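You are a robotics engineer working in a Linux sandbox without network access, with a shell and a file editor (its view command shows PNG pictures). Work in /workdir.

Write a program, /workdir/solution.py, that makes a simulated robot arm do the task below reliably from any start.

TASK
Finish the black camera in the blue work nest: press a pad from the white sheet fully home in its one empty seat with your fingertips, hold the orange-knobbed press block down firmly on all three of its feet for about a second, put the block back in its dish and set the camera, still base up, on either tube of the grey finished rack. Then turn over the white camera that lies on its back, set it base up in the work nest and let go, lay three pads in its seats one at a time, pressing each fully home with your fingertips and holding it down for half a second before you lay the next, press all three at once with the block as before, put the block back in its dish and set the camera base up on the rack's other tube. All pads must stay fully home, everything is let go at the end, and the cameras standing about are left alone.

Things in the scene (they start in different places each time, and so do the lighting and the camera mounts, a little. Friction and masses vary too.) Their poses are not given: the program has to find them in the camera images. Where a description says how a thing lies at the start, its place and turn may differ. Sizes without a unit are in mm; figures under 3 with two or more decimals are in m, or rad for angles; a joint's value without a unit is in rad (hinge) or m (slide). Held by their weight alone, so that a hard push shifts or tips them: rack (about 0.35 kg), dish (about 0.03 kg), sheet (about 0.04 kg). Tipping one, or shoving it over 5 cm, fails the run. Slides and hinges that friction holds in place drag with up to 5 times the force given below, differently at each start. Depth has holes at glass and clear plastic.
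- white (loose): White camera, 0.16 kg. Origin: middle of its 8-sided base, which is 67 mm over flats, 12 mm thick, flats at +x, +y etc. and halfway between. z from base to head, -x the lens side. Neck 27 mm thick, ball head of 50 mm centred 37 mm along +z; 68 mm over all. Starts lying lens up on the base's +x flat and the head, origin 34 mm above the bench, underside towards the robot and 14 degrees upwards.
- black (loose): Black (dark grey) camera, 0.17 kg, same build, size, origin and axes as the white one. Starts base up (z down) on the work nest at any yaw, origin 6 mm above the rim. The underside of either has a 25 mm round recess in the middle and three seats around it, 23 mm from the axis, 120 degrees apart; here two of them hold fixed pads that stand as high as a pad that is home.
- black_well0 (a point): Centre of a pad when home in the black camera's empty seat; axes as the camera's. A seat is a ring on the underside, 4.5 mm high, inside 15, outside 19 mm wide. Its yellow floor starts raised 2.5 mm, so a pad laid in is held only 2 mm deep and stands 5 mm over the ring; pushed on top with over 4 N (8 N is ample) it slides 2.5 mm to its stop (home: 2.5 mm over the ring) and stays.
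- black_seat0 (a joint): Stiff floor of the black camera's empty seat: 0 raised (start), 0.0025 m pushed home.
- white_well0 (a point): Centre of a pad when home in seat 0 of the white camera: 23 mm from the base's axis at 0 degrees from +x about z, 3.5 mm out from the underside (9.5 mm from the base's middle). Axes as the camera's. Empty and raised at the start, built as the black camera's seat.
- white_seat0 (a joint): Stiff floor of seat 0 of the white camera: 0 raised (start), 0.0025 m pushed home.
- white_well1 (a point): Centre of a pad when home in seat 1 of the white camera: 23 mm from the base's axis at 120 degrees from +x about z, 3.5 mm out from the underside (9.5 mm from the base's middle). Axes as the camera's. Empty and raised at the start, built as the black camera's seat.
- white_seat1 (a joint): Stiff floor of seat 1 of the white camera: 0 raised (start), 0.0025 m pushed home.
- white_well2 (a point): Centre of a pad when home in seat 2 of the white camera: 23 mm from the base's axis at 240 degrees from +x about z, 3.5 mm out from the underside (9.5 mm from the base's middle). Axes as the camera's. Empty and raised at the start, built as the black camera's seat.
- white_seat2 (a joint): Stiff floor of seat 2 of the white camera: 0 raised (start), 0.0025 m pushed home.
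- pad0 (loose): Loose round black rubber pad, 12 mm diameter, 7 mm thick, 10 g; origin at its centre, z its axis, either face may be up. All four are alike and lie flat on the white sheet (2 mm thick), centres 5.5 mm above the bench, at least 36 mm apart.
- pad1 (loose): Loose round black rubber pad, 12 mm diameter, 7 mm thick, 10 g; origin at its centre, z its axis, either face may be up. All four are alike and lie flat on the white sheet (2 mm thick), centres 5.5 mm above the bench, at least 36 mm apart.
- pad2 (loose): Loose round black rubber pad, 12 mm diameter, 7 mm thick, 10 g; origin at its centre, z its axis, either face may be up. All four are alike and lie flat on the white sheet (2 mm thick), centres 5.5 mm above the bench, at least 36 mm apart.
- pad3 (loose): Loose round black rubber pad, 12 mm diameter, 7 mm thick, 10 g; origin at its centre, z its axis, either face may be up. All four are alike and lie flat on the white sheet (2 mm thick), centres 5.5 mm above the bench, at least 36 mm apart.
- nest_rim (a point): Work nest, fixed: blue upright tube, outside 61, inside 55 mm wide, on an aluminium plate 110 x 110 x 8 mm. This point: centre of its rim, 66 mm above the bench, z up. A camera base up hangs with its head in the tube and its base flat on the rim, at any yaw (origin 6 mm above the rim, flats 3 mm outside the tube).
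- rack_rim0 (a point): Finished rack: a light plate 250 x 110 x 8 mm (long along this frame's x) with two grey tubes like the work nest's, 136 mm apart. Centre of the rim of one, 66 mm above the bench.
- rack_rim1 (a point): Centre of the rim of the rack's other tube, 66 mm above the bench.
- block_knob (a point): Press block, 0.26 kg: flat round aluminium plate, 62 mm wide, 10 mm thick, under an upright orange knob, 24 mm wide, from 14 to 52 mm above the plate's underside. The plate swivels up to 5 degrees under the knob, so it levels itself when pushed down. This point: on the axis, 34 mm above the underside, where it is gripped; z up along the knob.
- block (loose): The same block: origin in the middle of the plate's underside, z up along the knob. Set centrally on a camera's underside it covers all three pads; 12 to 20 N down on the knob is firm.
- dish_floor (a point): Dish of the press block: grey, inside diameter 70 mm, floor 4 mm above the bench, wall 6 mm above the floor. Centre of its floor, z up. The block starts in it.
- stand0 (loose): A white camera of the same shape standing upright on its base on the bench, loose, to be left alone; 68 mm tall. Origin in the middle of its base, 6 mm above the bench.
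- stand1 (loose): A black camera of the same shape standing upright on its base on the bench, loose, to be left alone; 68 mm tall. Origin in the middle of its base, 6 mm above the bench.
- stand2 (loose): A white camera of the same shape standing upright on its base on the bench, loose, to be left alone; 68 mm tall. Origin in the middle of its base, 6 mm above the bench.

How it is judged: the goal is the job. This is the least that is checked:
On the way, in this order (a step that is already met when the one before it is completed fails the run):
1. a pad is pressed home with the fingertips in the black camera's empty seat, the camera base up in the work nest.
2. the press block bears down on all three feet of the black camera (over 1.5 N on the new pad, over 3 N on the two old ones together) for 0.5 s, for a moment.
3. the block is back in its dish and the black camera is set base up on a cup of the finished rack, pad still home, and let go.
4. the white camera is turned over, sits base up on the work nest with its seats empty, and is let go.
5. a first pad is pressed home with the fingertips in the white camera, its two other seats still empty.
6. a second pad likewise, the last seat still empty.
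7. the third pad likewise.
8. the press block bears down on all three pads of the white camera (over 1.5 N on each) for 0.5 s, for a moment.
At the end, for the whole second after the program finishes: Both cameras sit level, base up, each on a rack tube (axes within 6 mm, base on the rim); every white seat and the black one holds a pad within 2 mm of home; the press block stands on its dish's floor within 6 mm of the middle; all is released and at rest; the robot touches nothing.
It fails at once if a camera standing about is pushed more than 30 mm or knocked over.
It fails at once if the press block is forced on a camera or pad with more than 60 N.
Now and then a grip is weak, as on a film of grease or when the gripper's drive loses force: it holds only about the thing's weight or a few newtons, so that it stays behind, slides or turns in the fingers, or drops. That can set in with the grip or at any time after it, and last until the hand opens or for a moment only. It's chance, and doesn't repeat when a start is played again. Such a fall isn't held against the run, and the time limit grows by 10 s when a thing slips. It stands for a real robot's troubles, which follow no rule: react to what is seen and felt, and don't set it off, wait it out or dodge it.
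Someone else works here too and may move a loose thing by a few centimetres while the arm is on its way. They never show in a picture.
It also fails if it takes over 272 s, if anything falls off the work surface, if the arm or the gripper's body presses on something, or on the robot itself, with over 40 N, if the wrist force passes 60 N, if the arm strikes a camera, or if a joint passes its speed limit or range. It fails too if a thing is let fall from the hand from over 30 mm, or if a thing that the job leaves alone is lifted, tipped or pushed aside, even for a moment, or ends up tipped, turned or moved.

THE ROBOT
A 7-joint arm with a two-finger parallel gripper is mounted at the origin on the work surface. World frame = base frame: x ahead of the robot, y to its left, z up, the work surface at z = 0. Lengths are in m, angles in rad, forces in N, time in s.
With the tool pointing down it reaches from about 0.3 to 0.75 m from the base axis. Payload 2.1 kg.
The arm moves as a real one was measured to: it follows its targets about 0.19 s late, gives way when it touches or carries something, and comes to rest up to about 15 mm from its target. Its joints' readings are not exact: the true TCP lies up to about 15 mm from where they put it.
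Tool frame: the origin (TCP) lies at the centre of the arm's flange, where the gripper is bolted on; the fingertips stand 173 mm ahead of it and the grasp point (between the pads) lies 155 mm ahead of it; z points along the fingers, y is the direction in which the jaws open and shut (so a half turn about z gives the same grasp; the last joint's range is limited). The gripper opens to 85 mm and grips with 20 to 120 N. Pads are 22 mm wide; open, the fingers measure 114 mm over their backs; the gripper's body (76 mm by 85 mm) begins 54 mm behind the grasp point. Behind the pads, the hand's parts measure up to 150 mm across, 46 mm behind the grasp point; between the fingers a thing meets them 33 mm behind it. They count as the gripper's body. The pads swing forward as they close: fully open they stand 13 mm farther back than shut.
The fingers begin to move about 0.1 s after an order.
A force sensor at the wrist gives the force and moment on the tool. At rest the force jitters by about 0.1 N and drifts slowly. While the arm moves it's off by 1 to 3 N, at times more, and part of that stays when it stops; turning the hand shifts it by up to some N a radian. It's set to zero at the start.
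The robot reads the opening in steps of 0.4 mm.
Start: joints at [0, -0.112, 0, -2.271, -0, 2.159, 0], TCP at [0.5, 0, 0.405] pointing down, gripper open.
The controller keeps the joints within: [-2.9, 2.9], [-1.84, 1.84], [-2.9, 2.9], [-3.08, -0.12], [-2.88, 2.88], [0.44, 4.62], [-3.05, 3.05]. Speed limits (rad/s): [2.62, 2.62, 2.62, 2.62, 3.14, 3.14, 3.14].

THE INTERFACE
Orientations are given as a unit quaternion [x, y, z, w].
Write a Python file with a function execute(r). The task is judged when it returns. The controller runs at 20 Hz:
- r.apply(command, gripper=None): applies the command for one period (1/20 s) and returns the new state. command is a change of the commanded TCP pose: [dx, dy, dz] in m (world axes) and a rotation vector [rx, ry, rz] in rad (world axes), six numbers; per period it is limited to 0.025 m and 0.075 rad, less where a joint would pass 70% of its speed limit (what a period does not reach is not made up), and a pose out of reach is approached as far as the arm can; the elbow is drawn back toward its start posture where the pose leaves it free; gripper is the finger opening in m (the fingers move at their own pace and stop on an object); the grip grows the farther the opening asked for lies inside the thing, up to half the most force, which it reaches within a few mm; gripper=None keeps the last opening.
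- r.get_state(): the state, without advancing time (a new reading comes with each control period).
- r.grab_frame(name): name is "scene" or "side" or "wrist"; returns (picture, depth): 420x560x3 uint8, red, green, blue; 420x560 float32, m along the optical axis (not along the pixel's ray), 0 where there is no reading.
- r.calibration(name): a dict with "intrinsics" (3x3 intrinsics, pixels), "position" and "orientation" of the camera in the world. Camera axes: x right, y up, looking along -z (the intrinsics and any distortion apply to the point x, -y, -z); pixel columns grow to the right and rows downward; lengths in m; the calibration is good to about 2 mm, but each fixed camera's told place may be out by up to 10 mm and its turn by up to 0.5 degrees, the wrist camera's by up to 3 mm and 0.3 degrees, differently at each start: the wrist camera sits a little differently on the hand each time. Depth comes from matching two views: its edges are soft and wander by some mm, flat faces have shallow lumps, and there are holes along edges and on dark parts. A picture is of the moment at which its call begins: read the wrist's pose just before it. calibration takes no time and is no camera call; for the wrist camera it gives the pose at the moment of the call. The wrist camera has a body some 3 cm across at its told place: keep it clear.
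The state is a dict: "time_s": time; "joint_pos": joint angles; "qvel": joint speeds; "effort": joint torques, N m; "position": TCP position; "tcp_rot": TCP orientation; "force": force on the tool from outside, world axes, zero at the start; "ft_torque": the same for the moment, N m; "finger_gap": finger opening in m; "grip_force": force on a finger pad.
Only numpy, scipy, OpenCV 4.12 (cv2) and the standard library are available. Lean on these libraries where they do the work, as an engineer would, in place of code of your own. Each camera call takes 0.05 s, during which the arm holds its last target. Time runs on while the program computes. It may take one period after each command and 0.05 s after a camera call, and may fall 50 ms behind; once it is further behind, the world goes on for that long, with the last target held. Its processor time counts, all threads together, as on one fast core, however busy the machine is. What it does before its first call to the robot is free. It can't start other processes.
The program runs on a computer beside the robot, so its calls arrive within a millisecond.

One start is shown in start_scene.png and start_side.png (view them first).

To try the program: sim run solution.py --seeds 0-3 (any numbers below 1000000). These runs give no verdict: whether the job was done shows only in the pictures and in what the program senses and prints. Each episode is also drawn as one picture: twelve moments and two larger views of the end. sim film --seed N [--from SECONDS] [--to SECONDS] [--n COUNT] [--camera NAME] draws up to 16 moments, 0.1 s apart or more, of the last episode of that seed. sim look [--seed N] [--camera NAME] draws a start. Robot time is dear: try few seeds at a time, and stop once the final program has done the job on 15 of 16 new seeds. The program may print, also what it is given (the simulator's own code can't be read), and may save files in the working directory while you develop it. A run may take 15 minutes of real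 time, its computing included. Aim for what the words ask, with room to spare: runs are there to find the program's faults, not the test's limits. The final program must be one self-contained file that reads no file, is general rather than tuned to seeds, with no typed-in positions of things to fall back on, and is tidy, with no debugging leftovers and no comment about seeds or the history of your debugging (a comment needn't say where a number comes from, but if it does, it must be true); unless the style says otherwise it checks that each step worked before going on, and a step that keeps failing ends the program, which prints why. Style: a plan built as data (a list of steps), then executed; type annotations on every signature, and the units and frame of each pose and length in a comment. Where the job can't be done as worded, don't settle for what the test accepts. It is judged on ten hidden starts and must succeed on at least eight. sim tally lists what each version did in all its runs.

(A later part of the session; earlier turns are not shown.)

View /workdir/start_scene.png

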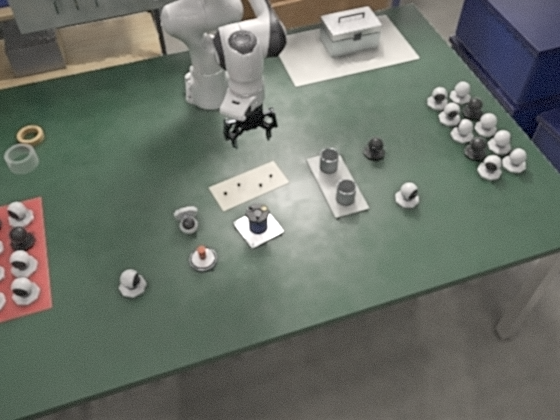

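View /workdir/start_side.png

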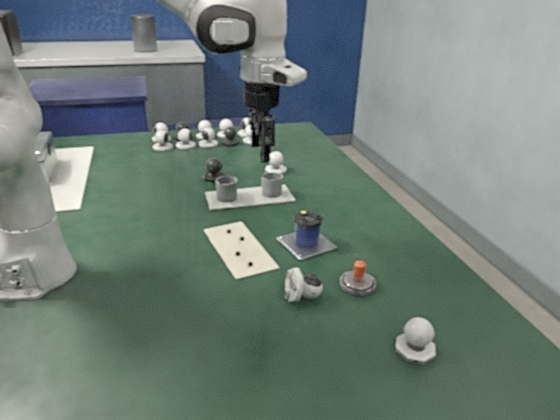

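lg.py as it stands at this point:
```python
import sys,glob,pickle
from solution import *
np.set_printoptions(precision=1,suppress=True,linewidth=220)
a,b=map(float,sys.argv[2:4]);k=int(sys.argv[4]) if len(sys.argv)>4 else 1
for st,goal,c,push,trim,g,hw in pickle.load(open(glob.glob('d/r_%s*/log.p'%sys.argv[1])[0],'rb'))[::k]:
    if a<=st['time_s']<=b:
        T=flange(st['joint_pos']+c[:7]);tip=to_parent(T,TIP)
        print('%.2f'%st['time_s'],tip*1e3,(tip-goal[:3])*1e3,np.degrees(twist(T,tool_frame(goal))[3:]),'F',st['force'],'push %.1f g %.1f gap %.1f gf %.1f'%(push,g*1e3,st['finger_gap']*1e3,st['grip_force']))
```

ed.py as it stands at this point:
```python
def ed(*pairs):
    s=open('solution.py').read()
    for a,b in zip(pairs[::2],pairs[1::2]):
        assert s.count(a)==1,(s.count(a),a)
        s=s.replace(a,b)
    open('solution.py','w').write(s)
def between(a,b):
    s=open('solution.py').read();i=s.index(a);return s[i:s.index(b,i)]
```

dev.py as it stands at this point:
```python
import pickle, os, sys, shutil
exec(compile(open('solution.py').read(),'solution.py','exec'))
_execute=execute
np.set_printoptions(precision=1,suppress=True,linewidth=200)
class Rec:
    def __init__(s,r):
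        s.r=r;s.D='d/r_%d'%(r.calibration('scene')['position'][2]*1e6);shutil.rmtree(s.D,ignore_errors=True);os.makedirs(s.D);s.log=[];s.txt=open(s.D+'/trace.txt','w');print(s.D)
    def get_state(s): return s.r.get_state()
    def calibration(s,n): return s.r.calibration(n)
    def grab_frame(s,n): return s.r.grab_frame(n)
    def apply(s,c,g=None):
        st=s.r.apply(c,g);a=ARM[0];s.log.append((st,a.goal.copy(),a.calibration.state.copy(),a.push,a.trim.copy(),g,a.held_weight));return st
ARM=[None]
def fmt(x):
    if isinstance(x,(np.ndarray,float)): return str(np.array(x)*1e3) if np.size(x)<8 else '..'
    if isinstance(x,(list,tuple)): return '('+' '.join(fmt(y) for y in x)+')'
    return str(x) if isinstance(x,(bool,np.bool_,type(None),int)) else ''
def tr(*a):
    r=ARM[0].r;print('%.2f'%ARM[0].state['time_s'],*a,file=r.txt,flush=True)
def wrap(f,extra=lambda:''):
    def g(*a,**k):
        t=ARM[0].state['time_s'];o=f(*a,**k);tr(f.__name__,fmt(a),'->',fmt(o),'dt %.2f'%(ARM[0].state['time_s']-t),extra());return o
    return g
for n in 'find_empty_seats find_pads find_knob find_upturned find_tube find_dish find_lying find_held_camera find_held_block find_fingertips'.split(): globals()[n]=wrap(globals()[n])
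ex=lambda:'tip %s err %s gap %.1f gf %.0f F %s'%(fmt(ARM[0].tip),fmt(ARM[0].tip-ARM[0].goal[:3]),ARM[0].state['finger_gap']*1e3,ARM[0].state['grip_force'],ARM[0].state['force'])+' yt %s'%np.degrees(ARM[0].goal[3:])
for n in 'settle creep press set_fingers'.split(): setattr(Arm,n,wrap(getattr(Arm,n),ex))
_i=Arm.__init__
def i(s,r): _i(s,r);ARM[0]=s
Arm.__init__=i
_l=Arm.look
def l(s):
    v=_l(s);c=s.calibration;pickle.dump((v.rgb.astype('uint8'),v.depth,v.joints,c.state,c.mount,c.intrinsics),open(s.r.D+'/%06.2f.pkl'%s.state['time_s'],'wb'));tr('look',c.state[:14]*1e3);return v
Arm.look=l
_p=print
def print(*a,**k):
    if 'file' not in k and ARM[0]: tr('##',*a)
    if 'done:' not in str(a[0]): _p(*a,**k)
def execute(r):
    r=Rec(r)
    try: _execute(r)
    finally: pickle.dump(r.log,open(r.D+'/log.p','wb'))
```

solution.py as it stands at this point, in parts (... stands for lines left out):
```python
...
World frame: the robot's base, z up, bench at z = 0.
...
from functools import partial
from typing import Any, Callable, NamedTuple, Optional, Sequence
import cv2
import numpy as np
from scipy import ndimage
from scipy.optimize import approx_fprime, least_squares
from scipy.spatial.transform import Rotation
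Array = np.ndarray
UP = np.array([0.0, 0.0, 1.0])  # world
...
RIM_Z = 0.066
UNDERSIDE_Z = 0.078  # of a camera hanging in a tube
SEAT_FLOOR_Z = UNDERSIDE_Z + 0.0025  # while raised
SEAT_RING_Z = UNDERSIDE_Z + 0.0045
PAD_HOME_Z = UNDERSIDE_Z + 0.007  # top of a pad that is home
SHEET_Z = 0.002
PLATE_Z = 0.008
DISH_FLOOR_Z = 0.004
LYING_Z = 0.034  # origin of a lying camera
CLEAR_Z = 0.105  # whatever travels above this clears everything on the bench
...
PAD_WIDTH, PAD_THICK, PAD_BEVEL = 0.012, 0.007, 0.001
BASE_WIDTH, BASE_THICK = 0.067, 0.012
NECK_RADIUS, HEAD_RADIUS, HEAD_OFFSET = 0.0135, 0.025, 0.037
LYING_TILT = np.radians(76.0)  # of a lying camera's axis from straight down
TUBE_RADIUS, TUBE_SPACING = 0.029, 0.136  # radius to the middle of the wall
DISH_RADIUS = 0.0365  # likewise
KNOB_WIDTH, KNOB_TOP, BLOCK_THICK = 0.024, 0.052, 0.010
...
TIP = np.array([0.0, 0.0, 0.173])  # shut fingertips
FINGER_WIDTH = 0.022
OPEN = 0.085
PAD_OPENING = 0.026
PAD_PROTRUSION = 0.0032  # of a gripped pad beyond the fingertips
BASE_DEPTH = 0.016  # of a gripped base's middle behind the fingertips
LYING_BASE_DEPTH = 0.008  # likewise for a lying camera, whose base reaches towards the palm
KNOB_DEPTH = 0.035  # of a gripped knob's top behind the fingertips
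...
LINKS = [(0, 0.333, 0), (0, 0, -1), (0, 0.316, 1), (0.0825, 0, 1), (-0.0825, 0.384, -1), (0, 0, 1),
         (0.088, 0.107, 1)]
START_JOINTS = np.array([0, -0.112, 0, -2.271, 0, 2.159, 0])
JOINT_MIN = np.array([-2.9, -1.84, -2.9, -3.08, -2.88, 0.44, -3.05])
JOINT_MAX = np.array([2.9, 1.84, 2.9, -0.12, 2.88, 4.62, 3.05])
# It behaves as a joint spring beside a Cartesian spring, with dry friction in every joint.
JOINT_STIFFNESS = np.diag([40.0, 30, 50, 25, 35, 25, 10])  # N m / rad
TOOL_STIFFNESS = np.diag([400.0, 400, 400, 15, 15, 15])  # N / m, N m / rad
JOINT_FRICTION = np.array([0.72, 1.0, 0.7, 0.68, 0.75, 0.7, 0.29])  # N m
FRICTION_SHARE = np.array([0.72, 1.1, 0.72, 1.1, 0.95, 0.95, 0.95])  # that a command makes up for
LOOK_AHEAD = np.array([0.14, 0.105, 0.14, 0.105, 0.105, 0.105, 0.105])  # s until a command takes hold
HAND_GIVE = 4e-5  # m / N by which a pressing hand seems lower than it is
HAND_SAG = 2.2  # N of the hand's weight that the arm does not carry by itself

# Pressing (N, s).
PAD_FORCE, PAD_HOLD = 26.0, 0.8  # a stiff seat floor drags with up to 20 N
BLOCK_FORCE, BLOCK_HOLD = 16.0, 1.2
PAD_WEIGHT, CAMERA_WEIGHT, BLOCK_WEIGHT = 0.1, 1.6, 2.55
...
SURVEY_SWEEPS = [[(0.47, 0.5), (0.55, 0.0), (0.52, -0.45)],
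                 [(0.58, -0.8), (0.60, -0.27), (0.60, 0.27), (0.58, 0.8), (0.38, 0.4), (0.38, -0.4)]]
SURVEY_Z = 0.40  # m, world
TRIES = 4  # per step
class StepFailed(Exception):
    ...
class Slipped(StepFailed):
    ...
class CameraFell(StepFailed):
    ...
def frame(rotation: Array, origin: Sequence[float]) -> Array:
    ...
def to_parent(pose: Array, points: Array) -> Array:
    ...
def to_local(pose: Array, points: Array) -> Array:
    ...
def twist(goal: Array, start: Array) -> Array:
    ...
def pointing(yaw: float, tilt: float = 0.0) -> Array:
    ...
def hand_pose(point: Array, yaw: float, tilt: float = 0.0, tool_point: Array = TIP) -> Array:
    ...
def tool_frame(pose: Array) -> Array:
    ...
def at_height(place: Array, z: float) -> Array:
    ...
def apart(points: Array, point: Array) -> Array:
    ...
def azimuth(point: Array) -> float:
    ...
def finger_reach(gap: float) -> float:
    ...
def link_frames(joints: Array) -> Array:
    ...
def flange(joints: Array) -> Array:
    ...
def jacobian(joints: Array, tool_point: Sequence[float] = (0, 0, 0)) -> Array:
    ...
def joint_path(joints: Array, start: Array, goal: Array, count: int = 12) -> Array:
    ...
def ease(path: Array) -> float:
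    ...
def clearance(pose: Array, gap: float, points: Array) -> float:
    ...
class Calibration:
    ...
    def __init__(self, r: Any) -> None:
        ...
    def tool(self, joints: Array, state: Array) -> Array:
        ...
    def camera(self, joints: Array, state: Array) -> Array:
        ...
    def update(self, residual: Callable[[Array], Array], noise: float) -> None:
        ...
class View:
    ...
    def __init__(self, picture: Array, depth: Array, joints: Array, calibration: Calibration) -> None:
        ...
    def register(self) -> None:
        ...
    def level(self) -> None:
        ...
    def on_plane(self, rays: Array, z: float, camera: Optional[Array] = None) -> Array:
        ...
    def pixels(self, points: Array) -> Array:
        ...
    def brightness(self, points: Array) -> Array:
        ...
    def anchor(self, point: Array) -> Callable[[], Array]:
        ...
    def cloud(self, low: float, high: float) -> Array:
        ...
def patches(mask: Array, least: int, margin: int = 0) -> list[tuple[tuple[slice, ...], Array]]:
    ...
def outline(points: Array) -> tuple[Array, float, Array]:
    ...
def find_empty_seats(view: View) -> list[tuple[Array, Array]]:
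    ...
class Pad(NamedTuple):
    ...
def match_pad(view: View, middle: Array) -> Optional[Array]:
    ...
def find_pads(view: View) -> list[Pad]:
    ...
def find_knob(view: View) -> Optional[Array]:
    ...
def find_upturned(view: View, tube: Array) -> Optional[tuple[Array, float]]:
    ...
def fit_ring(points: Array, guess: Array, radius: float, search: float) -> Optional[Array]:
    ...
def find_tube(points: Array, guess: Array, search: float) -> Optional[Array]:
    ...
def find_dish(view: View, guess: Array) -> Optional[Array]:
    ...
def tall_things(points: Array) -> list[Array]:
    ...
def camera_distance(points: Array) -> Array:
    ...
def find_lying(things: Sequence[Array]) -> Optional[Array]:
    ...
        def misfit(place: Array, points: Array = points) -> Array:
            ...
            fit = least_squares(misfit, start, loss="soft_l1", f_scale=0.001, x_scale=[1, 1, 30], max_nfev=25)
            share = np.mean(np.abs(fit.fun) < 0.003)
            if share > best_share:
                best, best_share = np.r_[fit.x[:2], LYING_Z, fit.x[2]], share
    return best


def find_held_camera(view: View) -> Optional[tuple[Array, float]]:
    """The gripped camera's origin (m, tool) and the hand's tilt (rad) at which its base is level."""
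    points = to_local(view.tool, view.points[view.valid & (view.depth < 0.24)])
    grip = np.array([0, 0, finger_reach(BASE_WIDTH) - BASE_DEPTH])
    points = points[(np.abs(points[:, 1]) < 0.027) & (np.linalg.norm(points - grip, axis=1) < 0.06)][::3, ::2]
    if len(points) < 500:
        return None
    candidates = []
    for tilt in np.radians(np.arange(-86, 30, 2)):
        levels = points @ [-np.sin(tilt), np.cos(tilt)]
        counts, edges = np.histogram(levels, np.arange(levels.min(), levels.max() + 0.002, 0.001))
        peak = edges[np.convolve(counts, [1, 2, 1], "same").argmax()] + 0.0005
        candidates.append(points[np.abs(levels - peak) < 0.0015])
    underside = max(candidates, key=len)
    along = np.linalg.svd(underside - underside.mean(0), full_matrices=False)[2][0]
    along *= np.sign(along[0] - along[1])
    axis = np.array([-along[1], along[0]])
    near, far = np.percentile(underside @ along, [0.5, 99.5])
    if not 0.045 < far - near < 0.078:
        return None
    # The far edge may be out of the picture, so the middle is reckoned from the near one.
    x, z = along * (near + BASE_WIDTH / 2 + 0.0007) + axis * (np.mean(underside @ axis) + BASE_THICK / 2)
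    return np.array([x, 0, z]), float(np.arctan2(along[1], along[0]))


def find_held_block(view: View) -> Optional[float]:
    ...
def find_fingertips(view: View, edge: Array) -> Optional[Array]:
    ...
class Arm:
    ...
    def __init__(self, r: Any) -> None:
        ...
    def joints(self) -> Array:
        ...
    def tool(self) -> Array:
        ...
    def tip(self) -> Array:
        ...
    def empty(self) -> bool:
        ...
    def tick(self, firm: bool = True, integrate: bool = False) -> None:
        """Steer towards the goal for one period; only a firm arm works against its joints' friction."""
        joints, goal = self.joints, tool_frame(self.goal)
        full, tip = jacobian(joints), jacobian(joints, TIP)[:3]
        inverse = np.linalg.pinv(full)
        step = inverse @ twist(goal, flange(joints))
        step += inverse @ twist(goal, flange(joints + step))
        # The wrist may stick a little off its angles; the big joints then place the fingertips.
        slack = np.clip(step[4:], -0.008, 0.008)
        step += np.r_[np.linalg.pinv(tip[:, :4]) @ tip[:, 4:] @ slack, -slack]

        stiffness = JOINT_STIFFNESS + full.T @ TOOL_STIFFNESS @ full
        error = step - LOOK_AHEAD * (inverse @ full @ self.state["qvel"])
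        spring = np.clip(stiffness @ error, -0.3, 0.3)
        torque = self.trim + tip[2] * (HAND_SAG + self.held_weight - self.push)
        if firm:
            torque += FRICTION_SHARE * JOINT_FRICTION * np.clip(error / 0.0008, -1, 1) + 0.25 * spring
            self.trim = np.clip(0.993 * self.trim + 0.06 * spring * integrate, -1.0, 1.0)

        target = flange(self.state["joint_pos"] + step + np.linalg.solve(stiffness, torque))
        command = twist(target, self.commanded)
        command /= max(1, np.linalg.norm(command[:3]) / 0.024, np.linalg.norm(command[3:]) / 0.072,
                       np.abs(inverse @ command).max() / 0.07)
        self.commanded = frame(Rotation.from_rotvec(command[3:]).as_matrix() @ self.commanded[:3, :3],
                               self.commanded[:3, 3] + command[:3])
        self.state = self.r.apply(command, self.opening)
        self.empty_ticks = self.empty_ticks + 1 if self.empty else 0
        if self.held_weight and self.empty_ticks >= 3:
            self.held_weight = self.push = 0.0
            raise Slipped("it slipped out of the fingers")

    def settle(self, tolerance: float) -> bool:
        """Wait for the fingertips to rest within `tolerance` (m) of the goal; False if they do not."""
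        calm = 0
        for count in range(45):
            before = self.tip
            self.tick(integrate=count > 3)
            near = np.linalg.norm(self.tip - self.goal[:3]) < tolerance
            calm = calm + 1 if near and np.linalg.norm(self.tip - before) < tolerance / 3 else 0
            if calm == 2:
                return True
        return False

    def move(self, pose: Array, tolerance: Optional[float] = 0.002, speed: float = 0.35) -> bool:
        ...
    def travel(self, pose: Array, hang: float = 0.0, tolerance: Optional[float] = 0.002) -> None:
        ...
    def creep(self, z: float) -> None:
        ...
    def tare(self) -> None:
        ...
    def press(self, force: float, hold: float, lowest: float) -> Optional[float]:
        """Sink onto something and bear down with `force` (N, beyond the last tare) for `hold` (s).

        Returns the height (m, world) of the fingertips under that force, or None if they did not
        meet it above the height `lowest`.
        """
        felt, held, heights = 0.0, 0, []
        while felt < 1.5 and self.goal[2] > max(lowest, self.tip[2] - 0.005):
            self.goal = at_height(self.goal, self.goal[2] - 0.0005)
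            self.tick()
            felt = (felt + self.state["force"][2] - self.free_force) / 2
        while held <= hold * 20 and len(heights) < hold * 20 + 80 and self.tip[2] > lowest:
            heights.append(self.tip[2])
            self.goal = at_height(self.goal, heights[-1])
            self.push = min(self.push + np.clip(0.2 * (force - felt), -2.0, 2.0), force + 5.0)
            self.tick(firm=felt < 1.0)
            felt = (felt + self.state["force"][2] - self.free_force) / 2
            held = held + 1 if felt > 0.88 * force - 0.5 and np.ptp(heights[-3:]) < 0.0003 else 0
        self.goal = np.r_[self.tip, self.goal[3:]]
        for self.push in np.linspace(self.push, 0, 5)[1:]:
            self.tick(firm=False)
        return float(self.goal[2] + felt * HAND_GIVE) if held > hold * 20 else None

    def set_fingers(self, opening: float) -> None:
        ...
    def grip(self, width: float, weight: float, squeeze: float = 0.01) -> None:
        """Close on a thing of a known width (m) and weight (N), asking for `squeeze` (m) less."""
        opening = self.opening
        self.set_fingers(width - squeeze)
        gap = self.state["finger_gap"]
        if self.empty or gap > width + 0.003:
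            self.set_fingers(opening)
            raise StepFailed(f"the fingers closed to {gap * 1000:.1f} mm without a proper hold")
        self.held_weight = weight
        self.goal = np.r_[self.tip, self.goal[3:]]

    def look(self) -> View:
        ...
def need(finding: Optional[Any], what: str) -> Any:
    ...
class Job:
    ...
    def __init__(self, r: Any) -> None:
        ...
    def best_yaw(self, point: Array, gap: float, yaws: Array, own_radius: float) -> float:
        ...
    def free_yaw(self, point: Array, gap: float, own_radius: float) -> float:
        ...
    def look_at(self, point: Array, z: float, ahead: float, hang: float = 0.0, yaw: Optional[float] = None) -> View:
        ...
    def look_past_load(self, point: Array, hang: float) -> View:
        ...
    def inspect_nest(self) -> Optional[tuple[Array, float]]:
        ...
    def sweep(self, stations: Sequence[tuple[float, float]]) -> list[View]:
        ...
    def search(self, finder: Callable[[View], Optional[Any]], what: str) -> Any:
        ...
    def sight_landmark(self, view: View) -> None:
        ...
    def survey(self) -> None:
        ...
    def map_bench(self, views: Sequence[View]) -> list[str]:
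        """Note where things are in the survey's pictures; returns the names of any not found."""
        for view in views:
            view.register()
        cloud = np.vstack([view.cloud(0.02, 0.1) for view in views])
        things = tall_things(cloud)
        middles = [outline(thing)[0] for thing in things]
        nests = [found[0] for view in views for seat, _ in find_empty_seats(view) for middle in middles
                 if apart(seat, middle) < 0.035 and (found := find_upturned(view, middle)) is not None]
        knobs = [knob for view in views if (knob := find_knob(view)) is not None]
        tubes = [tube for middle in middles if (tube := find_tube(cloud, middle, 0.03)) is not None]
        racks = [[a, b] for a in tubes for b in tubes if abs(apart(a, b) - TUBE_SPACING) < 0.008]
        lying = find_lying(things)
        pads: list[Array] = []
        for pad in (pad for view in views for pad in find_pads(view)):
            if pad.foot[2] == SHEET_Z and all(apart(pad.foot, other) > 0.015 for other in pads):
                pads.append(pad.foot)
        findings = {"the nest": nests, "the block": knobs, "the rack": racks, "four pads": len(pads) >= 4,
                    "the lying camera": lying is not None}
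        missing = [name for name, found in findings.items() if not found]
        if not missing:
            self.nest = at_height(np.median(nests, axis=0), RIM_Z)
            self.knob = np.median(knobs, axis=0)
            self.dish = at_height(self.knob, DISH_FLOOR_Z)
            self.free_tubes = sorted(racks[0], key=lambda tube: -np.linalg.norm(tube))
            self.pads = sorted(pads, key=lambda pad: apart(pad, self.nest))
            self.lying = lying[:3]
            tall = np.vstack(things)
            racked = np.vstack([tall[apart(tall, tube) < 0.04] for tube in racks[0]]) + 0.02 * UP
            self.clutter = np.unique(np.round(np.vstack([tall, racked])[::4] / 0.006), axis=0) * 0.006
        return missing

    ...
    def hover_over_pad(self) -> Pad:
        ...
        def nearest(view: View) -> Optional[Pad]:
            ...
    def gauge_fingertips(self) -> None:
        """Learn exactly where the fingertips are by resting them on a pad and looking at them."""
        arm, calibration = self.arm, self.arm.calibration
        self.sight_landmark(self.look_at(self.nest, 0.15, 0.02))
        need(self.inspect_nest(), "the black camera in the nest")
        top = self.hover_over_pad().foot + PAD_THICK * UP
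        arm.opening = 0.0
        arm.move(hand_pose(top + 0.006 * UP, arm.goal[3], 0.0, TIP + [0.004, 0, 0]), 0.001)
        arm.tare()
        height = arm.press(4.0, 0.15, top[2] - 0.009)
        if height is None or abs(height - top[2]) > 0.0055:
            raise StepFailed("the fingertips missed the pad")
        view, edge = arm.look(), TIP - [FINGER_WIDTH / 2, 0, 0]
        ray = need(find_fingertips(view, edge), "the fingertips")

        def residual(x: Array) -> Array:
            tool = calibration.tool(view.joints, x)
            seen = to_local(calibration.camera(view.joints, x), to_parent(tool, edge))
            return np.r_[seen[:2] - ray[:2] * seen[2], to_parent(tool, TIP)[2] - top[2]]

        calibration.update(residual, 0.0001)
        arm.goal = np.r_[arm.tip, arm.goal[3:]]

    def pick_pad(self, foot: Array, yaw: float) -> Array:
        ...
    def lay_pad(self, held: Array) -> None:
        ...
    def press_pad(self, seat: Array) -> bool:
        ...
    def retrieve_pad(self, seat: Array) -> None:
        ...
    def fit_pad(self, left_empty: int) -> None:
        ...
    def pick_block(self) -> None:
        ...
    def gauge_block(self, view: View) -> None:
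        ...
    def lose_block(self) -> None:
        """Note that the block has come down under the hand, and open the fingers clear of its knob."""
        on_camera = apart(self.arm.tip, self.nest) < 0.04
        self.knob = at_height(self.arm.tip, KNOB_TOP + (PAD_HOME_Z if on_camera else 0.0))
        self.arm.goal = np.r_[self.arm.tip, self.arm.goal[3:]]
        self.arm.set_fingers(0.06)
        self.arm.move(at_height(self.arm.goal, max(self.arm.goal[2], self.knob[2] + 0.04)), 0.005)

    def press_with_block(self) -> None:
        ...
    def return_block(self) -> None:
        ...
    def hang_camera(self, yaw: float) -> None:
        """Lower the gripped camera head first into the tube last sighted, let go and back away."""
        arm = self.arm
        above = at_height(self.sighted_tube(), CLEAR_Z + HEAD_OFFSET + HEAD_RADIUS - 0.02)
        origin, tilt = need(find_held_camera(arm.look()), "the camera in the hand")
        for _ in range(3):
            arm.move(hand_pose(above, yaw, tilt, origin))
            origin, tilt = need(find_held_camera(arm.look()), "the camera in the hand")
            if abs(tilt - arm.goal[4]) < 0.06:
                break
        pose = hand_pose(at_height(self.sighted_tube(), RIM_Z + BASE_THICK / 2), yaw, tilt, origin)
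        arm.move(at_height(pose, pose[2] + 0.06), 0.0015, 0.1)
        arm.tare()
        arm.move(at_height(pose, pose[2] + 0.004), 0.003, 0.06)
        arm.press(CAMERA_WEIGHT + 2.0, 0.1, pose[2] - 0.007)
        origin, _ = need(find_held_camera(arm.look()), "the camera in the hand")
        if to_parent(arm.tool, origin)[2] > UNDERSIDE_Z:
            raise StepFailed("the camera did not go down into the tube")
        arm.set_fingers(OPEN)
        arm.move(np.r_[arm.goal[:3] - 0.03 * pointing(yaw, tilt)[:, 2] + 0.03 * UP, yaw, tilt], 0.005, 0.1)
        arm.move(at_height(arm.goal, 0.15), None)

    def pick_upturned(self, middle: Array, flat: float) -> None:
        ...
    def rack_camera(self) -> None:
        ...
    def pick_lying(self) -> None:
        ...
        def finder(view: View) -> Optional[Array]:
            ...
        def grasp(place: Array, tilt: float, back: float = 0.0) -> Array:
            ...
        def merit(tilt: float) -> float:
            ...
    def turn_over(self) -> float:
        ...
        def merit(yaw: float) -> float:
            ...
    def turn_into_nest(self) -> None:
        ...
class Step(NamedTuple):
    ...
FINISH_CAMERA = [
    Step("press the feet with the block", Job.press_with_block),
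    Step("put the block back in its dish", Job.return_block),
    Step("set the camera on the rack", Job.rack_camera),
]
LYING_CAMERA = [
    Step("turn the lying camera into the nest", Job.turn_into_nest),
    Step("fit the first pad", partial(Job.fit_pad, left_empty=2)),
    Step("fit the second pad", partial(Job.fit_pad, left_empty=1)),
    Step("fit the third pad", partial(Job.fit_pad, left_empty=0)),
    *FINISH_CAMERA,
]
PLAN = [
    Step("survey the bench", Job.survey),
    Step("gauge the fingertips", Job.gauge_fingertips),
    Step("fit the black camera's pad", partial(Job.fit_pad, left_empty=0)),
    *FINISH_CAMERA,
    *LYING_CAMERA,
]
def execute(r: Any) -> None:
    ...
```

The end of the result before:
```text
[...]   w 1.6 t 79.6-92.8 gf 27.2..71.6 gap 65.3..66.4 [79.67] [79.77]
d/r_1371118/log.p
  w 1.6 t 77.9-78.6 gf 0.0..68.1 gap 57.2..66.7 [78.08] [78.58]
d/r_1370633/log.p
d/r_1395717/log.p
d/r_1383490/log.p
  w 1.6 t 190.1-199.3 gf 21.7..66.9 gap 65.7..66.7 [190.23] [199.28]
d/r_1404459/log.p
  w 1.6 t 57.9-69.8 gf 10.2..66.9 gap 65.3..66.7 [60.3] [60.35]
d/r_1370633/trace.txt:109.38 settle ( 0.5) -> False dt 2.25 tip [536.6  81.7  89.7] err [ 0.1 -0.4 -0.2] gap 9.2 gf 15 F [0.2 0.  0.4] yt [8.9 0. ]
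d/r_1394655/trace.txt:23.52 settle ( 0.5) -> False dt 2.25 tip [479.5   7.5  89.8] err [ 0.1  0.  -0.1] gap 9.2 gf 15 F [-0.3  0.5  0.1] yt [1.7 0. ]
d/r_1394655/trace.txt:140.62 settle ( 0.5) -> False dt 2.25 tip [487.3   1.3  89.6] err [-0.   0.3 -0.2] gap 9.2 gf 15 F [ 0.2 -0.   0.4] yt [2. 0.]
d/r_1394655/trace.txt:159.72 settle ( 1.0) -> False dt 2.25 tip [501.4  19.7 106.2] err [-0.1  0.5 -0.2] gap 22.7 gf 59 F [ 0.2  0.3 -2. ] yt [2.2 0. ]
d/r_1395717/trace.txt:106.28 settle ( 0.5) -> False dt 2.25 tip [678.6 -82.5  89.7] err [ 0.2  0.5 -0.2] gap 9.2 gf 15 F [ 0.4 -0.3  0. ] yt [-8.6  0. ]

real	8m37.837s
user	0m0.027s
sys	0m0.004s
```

```bash
cd /workdir; for d in 1396879 1394655 1383490 1404459 1371118; do grep -h "find_held_cam" d/r_$d/trace.txt | awk '{printf "%s %s%s %s %s %.0f | ",$1,$5,$6,$7,$8,$9}'; echo; echo; done; python3 lg.py 1371118 77.7 79 2| cut -c1-140; python3 lg.py 1394655 22.6 24.6 | cut -c1-60
cat > st.py <<'E'
import glob,pickle
from solution import *
np.set_printoptions(precision=1,suppress=True,linewidth=220)
for f in sorted(glob.glob('d/r_*/log.p')):
    L=pickle.load(open(f,'rb'));E=[];lt=-9
    for st,goal,c,push,trim,g,hw in L:
        if hw==.1 and .08<goal[2]<.088:
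            tip=to_parent(flange(st['joint_pos']+c[:7]),TIP)
            if .082<tip[2]<.0862 and apart(tip,goal)<.01:
                if st['time_s']-lt>3:E.append(0)
                lt=st['time_s'];E[-1]=max(E[-1],apart(tip,goal)*1e3)
    F=[(np.linalg.norm(l[0]['force']),l[0]['time_s']) for l in L if l[3]==0]
    H=[float(l.split('->')[1].split()[0].replace('None','0')) for l in open(f.replace('log.p','trace.txt')) if 'press ( 26000' in l or 'press ( 364' in l]
    print(f[4:11],'lay err',np.array(E),'maxF %.0f@%.1f'%max(F),'home',np.array(H),'T %.0f'%L[-1][0]['time_s'])
E
python3 st.py
```

```bash
cd /workdir; cat > ends.py <<'E'
import sys,glob,cv2,numpy as np
T=[]
for f in sorted(glob.glob('pics/film_%s_*.png'%sys.argv[1]),key=lambda f:int(f.split('_')[-1][:-4])):
    im=cv2.resize(cv2.imread(f)[675:],(840,315),interpolation=3);cv2.putText(im,f[5:],(150,20),0,.6,(0,0,255),2);T.append(im)
if len(T)%2:T.append(T[0]*0)
cv2.imwrite('d/e.png',np.vstack([np.hstack(T[i:i+2]) for i in range(0,len(T),2)]))
E
python3 ends.py 26
```

View /workdir/d/e.png

```text
64.51 ([0.5 0. 150.9] -3 | 67.11 ([0.3 0. 150.9] -3 | 71.31 ([0.1 0. 150.9] -16 | 87.88 ([0.3 0. 156.9] -802 | 97.22 ([0.8 0. 157. 0 | 98.22 ([0.8 0. 156.7] -803 | 102.47 ([0.6 0. 157.2] -804 | 192.78 ([0.3 0. 150.6] -2 | 193.97 ([0.1 0. 150.6] -3 | 198.03 ([0.4 0. 150.7] -6 | 

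60.87 ([0.1 0. 151.1] -7 | 62.27 ([0. 0. 151.1] -7 | 65.82 ([-0.2 0. 156.5] -21 | 80.92 ([0.5 0. 158.4] -842 | 87.37 ([0.3 0. 158.4] -856 | 88.37 ([0.5 0. 158.3] -841 | 92.77 ([0.3 0. 158.6] -841 | 182.52 ([-0.8 0. 150.9] -5 | 183.67 ([-0.5 0. 150.7] -3 | 188.47 ([-0.5 0. 150.6] -3 | 

79.38 ([0.5 0. 150.9] -4 | 80.83 ([0.4 0. 150.9] -4 | 85.33 ([0.5 0. 150.9] -6 | 97.23 ([2. 0. 155.] -1121 | 102.03 ([1.9 0. 155.4] -1120 | 102.93 ([2.1 0. 155.2] -1119 | 107.38 ([2. 0. 155.2] -1122 | 193.83 ([0.1 0. 151.7] 11 | 195.13 ([0. 0. 151.5] 11 | 199.28 ([0.3 0. 151.5] 4 | 

62.65 ([0.4 0. 154.3] -20 | 65.25 ([0.3 0. 154.3] -19 | 69.75 ([0.3 0. 154.3] -24 | 83.60 ([1.1 0. 155.4] -1116 | 89.45 ([1.6 0. 154.9] -1117 | 90.40 ([1.8 0. 154.9] -1119 | 94.30 ([1.6 0. 155. 0 | 184.35 ([0.3 0. 150.5] -6 | 185.55 ([0.3 0. 150.5] -5 | 190.55 ([0.3 0. 150.3] -15 | 

59.62 ([0.1 0. 151. 0 | 60.88 ([0.2 0. 151. 0 | 64.97 ([0.1 0. 150.9] -8 | 90.78 ([0.6 0. 157.2] -803 | 99.47 ([1.2 0. 156.9] -804 | 100.83 ([1.2 0. 156.9] -804 | 104.78 ([1.1 0. 157. 0 | 189.32 ([0.4 0. 150.8] -5 | 190.53 ([0.4 0. 150.8] -4 | 194.38 ([0.3 0. 150.7] -7 | 

77.72 [ 603.4 -311.7   22. ] [0.8 0.3 0.7] [ 0.2  0.  -0.1] F [-1.   0.2 -0.1] push 0.0 g 57.0 gap 72.8 gf 0.0
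77.83 [ 604.2 -311.8   23.1] [1.5 0.1 1.7] [ 0.1 -0.  -0. ] F [ 0.3  0.2 -1.1] push 0.0 g 57.0 gap 65.7 gf 67.7
77.92 [ 603.9 -311.7   22.6] [-0.  -0.2 -0.8] [0.  0.1 0.1] F [-0.5 -0.2  0. ] push 0.0 g 57.0 gap 65.7 gf 68.1
78.03 [ 604.  -311.3   22.9] [ 0.1  0.2 -6.8] [0.1 0.  0.1] F [-0.4 -0.2 -1.6] push 0.0 g 57.0 gap 65.7 gf 55.0
78.12 [ 604.6 -311.    24.5] [  0.7   0.6 -16.8] [-0.2 -0.   0.5] F [-0.8 -0.5 -1.4] push 0.0 g 57.0 gap 66.7 gf 16.4
78.22 [ 605.7 -311.7   29.5] [  1.8  -0.2 -27.1] [-0.3 -0.1  0.2] F [-0.6 -0.1 -1.6] push 0.0 g 57.0 gap 66.7 gf 15.2
78.33 [ 607.5 -311.9   39.9] [  3.6  -0.3 -34.6] [-0.3 -0.3  0. ] F [-0.6 -0.3 -1.9] push 0.0 g 57.0 gap 66.7 gf 11.3
78.42 [ 609.7 -311.7   56. ] [  5.8  -0.2 -37.7] [-0.2 -0.5  0.1] F [-1.1 -1.2 -0.4] push 0.0 g 57.0 gap 61.4 gf 0.0
78.53 [ 611.9 -311.8   76.9] [  8.   -0.3 -36.1] [-0.  -0.9 -0.1] F [-0.2  0.1 -0.3] push 0.0 g 57.0 gap 57.2 gf 0.0
78.62 [ 612.1 -312.5   98.8] [  8.3  -1.5 -23.4] [-0. -1.  0.] F [-0.3  0.2  0.4] push 0.0 g 57.0 gap 57.2 gf 0.0
78.72 [ 610.9 -312.9  118.6] [ 7.2 -5.4 -4. ] [-0.1 -1.3  0.1] F [-0.8 -1.4  1.7] push 0.0 g 57.0 gap 57.2 gf 0.0
78.83 [ 608.7 -312.4  129.3] [  5.3 -11.9   6.2] [-0.4 -1.9  0.1] F [-1.1 -0.8  2.5] push 0.0 g 57.0 gap 57.2 gf 0.0
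78.92 [ 607.5 -307.9  128.8] [  4.6 -17.4   4.7] [-0.3 -2.3  0.1] F [-0.4 -0.3  1.2] push 0.0 g 57.0 gap 57.2 gf 0.0
22.62 [479.4   7.4  89.7] [ 0.  -0.1 -0.2] [ 0.3  0.3 -0.9] 
22.67 [479.4   6.8  89.7] [ 0.  -0.7 -0.2] [ 0.3  0.3 -1. ] 
22.72 [479.4   6.8  89.7] [ 0.1 -0.7 -0.2] [ 0.3  0.3 -1. ] 
22.77 [479.4   7.2  89.7] [ 0.1 -0.3 -0.1] [ 0.3  0.3 -0.9] 
22.82 [479.4   7.8  89.8] [ 0.1  0.3 -0.1] [ 0.3  0.3 -0.9] 
22.87 [479.4   8.1  89.8] [ 0.1  0.7 -0.1] [ 0.3  0.3 -0.8] 
22.92 [479.4   8.   89.8] [ 0.1  0.5 -0.1] [ 0.3  0.3 -0.9] 
22.97 [479.5   7.4  89.8] [ 0.1 -0.1 -0.1] [ 0.3  0.3 -0.9] 
23.02 [479.4   6.9  89.7] [ 0.1 -0.6 -0.1] [ 0.3  0.3 -1. ] 
23.07 [479.5   6.7  89.8] [ 0.1 -0.8 -0.1] [ 0.2  0.3 -1. ] 
23.12 [479.5   7.   89.8] [ 0.1 -0.5 -0.1] [ 0.2  0.3 -1. ] 
23.17 [479.4   7.5  89.8] [ 0.1  0.  -0.1] [ 0.2  0.3 -0.9] 
23.22 [479.4   8.   89.7] [ 0.1  0.5 -0.1] [ 0.2  0.3 -0.9] 
23.27 [479.4   8.   89.7] [ 0.   0.5 -0.1] [ 0.2  0.3 -0.9] 
23.32 [479.5   7.5  89.8] [ 0.1  0.1 -0.1] [ 0.2  0.3 -0.9] 
23.37 [479.4   7.   89.7] [ 0.1 -0.5 -0.1] [ 0.2  0.3 -1. ] 
23.42 [479.4   6.8  89.7] [ 0.1 -0.7 -0.1] [ 0.2  0.3 -1. ] 
23.47 [479.5   7.   89.8] [ 0.1 -0.5 -0.1] [ 0.2  0.3 -1. ] 
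23.52 [479.5   7.5  89.8] [ 0.1  0.  -0.1] [ 0.2  0.3 -0.9] 
23.57 [479.4   8.   89.7] [0.  0.5 0.4] [ 0.2  0.3 -0.8] F [
23.62 [479.4   8.   89.7] [0.  0.6 0.9] [ 0.2  0.3 -0.8] F [
23.67 [479.5   7.7  89.7] [0.1 0.2 1.3] [ 0.2  0.3 -0.9] F [
23.72 [479.7   7.1  89.6] [ 0.3 -0.3  1.7] [ 0.2  0.3 -0.9] 
23.77 [479.9   7.   89.3] [ 0.5 -0.5  1.9] [ 0.2  0.2 -1. ] 
23.82 [479.9   7.2  88.7] [ 0.5 -0.3  1.3] [ 0.2  0.2 -0.9] 
23.87 [479.7   7.7  88. ] [0.3 0.2 1.1] [ 0.2  0.3 -0.9] F [
23.92 [479.3   8.   87.3] [-0.   0.5  0.9] [ 0.2  0.3 -0.8] 
23.97 [479.1   7.9  86.8] [-0.3  0.4  0.9] [ 0.2  0.4 -0.9] 
24.02 [479.1   7.5  86.5] [-0.3  0.   1.2] [ 0.2  0.4 -0.9] 
24.07 [479.3   7.   86.4] [-0.1 -0.5  1.5] [ 0.2  0.3 -1. ] 
24.12 [479.5   6.9  86.1] [ 0.1 -0.6  1.8] [ 0.2  0.2 -1. ] 
24.17 [479.5   7.2  85.7] [ 0.2 -0.3  1.3] [ 0.2  0.2 -0.9] 
24.22 [479.3   7.7  85.1] [-0.1  0.2  1.2] [ 0.2  0.3 -0.9] 
24.27 [479.    7.9  84.5] [-0.4  0.4  0.6] [ 0.2  0.4 -0.8] 
24.32 [479.    7.7  84. ] [-0.4  0.3  0.1] [ 0.2  0.4 -0.9] 
24.37 [479.3   7.3  83.8] [-0.1 -0.1 -0.1] [ 0.2  0.3 -0.9] 
24.42 [479.5   7.1  83.9] [ 0.1 -0.4  0. ] [ 0.2  0.3 -0.9] 
24.47 [479.4   7.   83.9] [ 0.1 -0.5 -0. ] [ 0.2  0.3 -1. ] 
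24.52 [479.5   7.   83.9] [ 0.1 -0.5  0. ] [ 0.2  0.3 -1. ] 
24.57 [479.5   7.1  83.9] [ 0.1 -0.4  0. ] [ 0.2  0.3 -0.9] 
1370633 lay err [0.3 0.5 0.8 0.9] maxF 43@184.2 home [84.6 85.  85.  85. ] T 196
1371118 lay err [0.3 0.3 0.3 0.3] maxF 45@55.9 home [84.9 84.9 85.  85. ] T 197
1383490 lay err [0.3 0.4 0.4 0.6] maxF 43@189.9 home [84.8 84.9 84.9 84.9] T 202
1394655 lay err [0.6 0.7 0.4 1.2] maxF 47@56.7 home [84.7 85.2 85.3 85.3] T 191
1395717 lay err [0.4 0.5 0.6 0.5] maxF 40@173.5 home [84.7 84.8 84.7 84.7] T 185
1396879 lay err [0.3 0.2 0.3 0.3] maxF 43@189.0 home [84.8 84.7 84.7 84.7] T 201
1404459 lay err [0.9 0.7 0.5 0.4] maxF 43@180.6 home [84.8 84.9 84.9 85. ] T 193
1404642 lay err [0.3 0.3 0.2 0.4] maxF 39@57.6 home [84.8 85.  84.9 85. ] T 193
```

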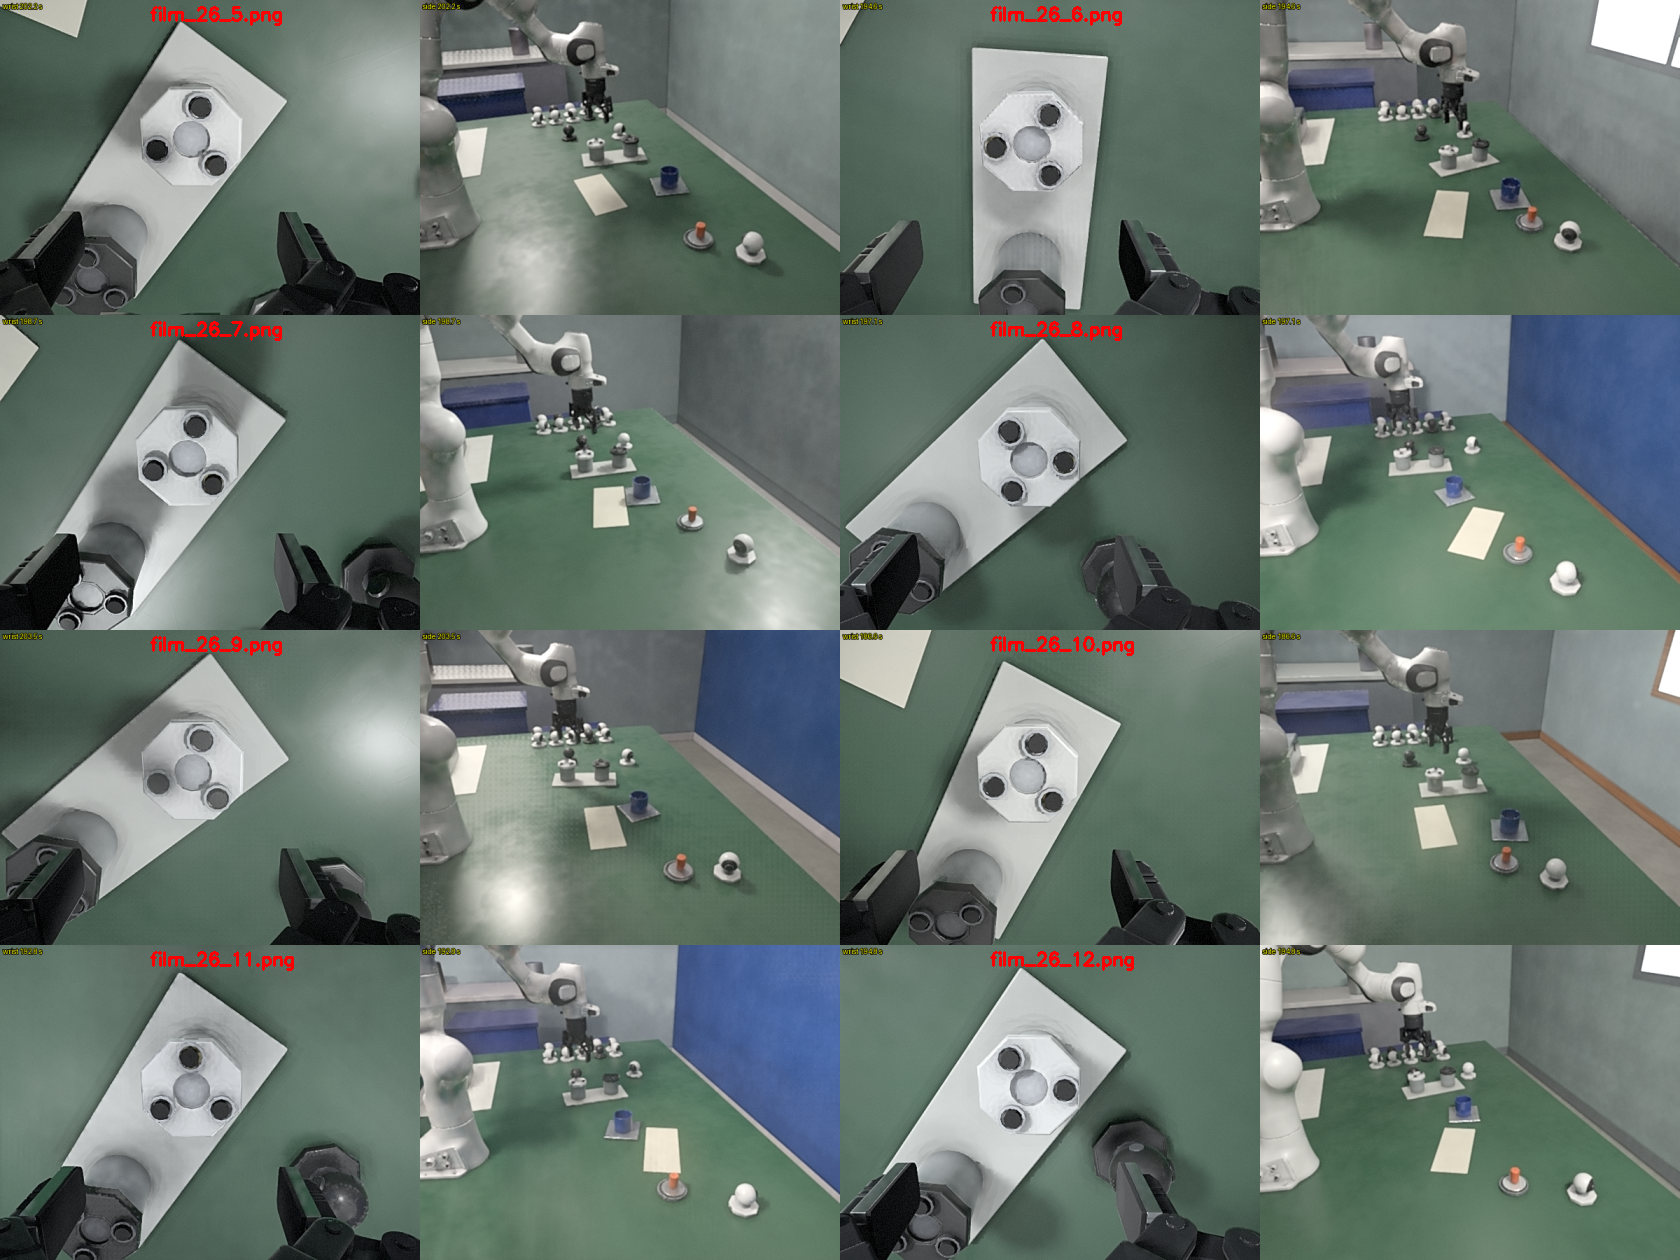

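```bash
cd /workdir; python3 - <<'E'
from ed import *
ed('''        self.set_fingers(width - squeeze)
''','''        # The fingertips swing forward as they close, so the last of the way is taken slowly.
        self.set_fingers(width + 0.003)
        for self.opening in np.arange(width + 0.002, width - 0.003, -0.0007):
            self.tick(firm=False)
        self.set_fingers(width - squeeze)
''','[0.72, 1.1, 0.72, 1.1,','[0.58, 1.1, 0.58, 1.1,','[0.14, 0.105, 0.14,','[0.15, 0.105, 0.15,',
'''            self.held_weight = self.push = 0.0
''','''            self.held_weight = self.push = 0.0
            self.stay()
''','''    def settle(self''','''    def stay(self) -> None:
        """Make the fingertips' present place their goal."""
        self.goal = np.r_[self.tip, self.goal[3:]]

    def settle(self''',
'''        self.goal = np.r_[self.tip, self.goal[3:]]
        for self.push''','''        self.stay()
        for self.push''','''weight
        self.goal = np.r_[self.tip, self.goal[3:]]''','''weight
        self.stay()''','        arm.goal = np.r_[arm.tip, arm.goal[3:]]','        arm.stay()','        self.arm.goal = np.r_[self.arm.tip, self.arm.goal[3:]]\n','',
between('        nests = [found','        knobs ='),'''        undersides = cloud[np.abs(cloud[:, 2] - UNDERSIDE_Z) < 0.004]
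        nests = [np.median(undersides[apart(undersides, seat) < BASE_WIDTH], axis=0)
                 for view in views for seat, _ in find_empty_seats(view)]
''')
s=open('dev.py').read()
s=s.replace("    def apply(s,c,g=None):\n","""    def apply(s,c,g=None):
        a=ARM[0]
        if not hasattr(s,'n'): s.n={};s.w=0;s.k=0;s.op=0;s.plan=INJ[s.D[4:]]
        if a.held_weight and not s.w: s.n[a.held_weight]=s.n.get(a.held_weight,0)+1;s.k=0
        s.w=a.held_weight;s.k+=1
        if s.w and s.plan.get((s.w,s.n[s.w]))==s.k: s.op=6;s.g=g+.016;print('INJECT',a.state['time_s'],s.w,a.tip*1e3)
        if s.op: s.op-=1;g=s.g
""").replace("ARM=[None]","ARM=[None]\nINJ={'1370464':{(.1,1):38,(2.55,1):36},'1412670':{(1.6,1):58},'1399102':{(1.6,2):50,(.1,3):20},'1396038':{(.1,2):44,(2.55,2):195}}")
open('inj.py','w').write(s)
E
rm -rf old/*; mv d/r_* old/; time sim run inj.py --seeds 0,1,3,4; python3 st.py
```

```text
seed 0: ran (267.93 s, 0.53 s of it while the program computed)
  peaks (forces smoothed over 0.04 s; joint_speed as a share of its limit): {'wrist_N': 28.11, 'joint_speed': 0.37}
  printed:
    d/r_1412670
    INJECT 60.6583 1.6 [568.3 275.4 151.8]
     61.3 s  failed to set the camera on the rack: it slipped out of the fingers
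     64.8 s  failed to set the camera on the rack: the camera is neither in the nest nor level on the rack
    Job finished.
seed 1: ran (235.25 s, 0.45 s of it while the program computed)
  peaks (forces smoothed over 0.04 s; joint_speed as a share of its limit): {'wrist_N': 28.24, 'joint_speed': 0.31}
  printed:
    d/r_1370464
    INJECT 20.4083 0.1 [489.8 -22.9 106.6]
     21.1 s  failed to fit the black camera's pad: it slipped out of the fingers
     30.7 s  failed to fit the black camera's pad: the fingers did not get down around the pad
     57.5 s  failed to press the feet with the block: it slipped out of the fingers
    175.9 s  failed to fit the third pad: could not see a loose pad anywhere on the bench
    195.1 s  failed to fit the third pad: could not see a loose pad anywhere on the bench
    214.4 s  failed to fit the third pad: could not see a loose pad anywhere on the bench
    233.8 s  failed to fit the third pad: could not see a loose pad anywhere on the bench
    Stopping: could not fit the third pad in 4 tries.
seed 3: ran (105.15 s, 0.3 s of it while the program computed)
  peaks (forces smoothed over 0.04 s; joint_speed as a share of its limit): {'wrist_N': 27.3, 'joint_speed': 0.35}; upsets: ['rack was moved 25 mm at 10.7 s']
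  printed:
    d/r_1396038
    103.8 s  failed to turn the lying camera into the nest: the way is out of the arm's reach
    103.8 s  failed to turn the lying camera into the nest: the way is out of the arm's reach
    103.8 s  failed to turn the lying camera into the nest: the way is out of the arm's reach
    103.8 s  failed to turn the lying camera into the nest: the way is out of the arm's reach
    Stopping: could not turn the lying camera into the nest in 4 tries.
seed 4: ran (252.95 s, 0.55 s of it while the program computed)
  peaks (forces smoothed over 0.04 s; joint_speed as a share of its limit): {'wrist_N': 39.91, 'joint_speed': 0.33}
  printed:
    d/r_1399102
    INJECT 82.4667 1.6 [ 562.5 -132.1  163.3]
     83.1 s  failed to turn the lying camera into the nest: it slipped out of the fingers
    INJECT 143.6167 0.1 [425.9 -50.5  71.3]
    144.3 s  failed to fit the second pad: it slipped out of the fingers
    164.4 s  failed to fit the second pad: the pad did not go home
    197.4 s  failed to fit the third pad: the pad did not go home
    Job finished.
seed 0 drawn, picture: /workdir/pics/film_30_0.png
seed 1 drawn, picture: /workdir/pics/film_30_1.png
seed 3 drawn, picture: /workdir/pics/film_30_3.png
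seed 4 drawn, picture: /workdir/pics/film_30_4.png
4 run
1370464 lay err [0.9 0.7 0.7] maxF 24@28.6 home [84.8 84.8 84.9] T 234
1396038 lay err [0.3] maxF 12@29.7 home [84.8] T 104
1399102 lay err [0.4 0.4 0.7 0.  0.5 0. ] maxF 20@162.6 home [84.8 84.9 88.4 88.1 88.4 88.1] T 251
1412670 lay err [0.2 0.5 0.3 0.5] maxF 12@27.7 home [84.8 85.  85.  85. ] T 266

real	5m1.784s
user	0m0.021s
sys	0m0.008s
```

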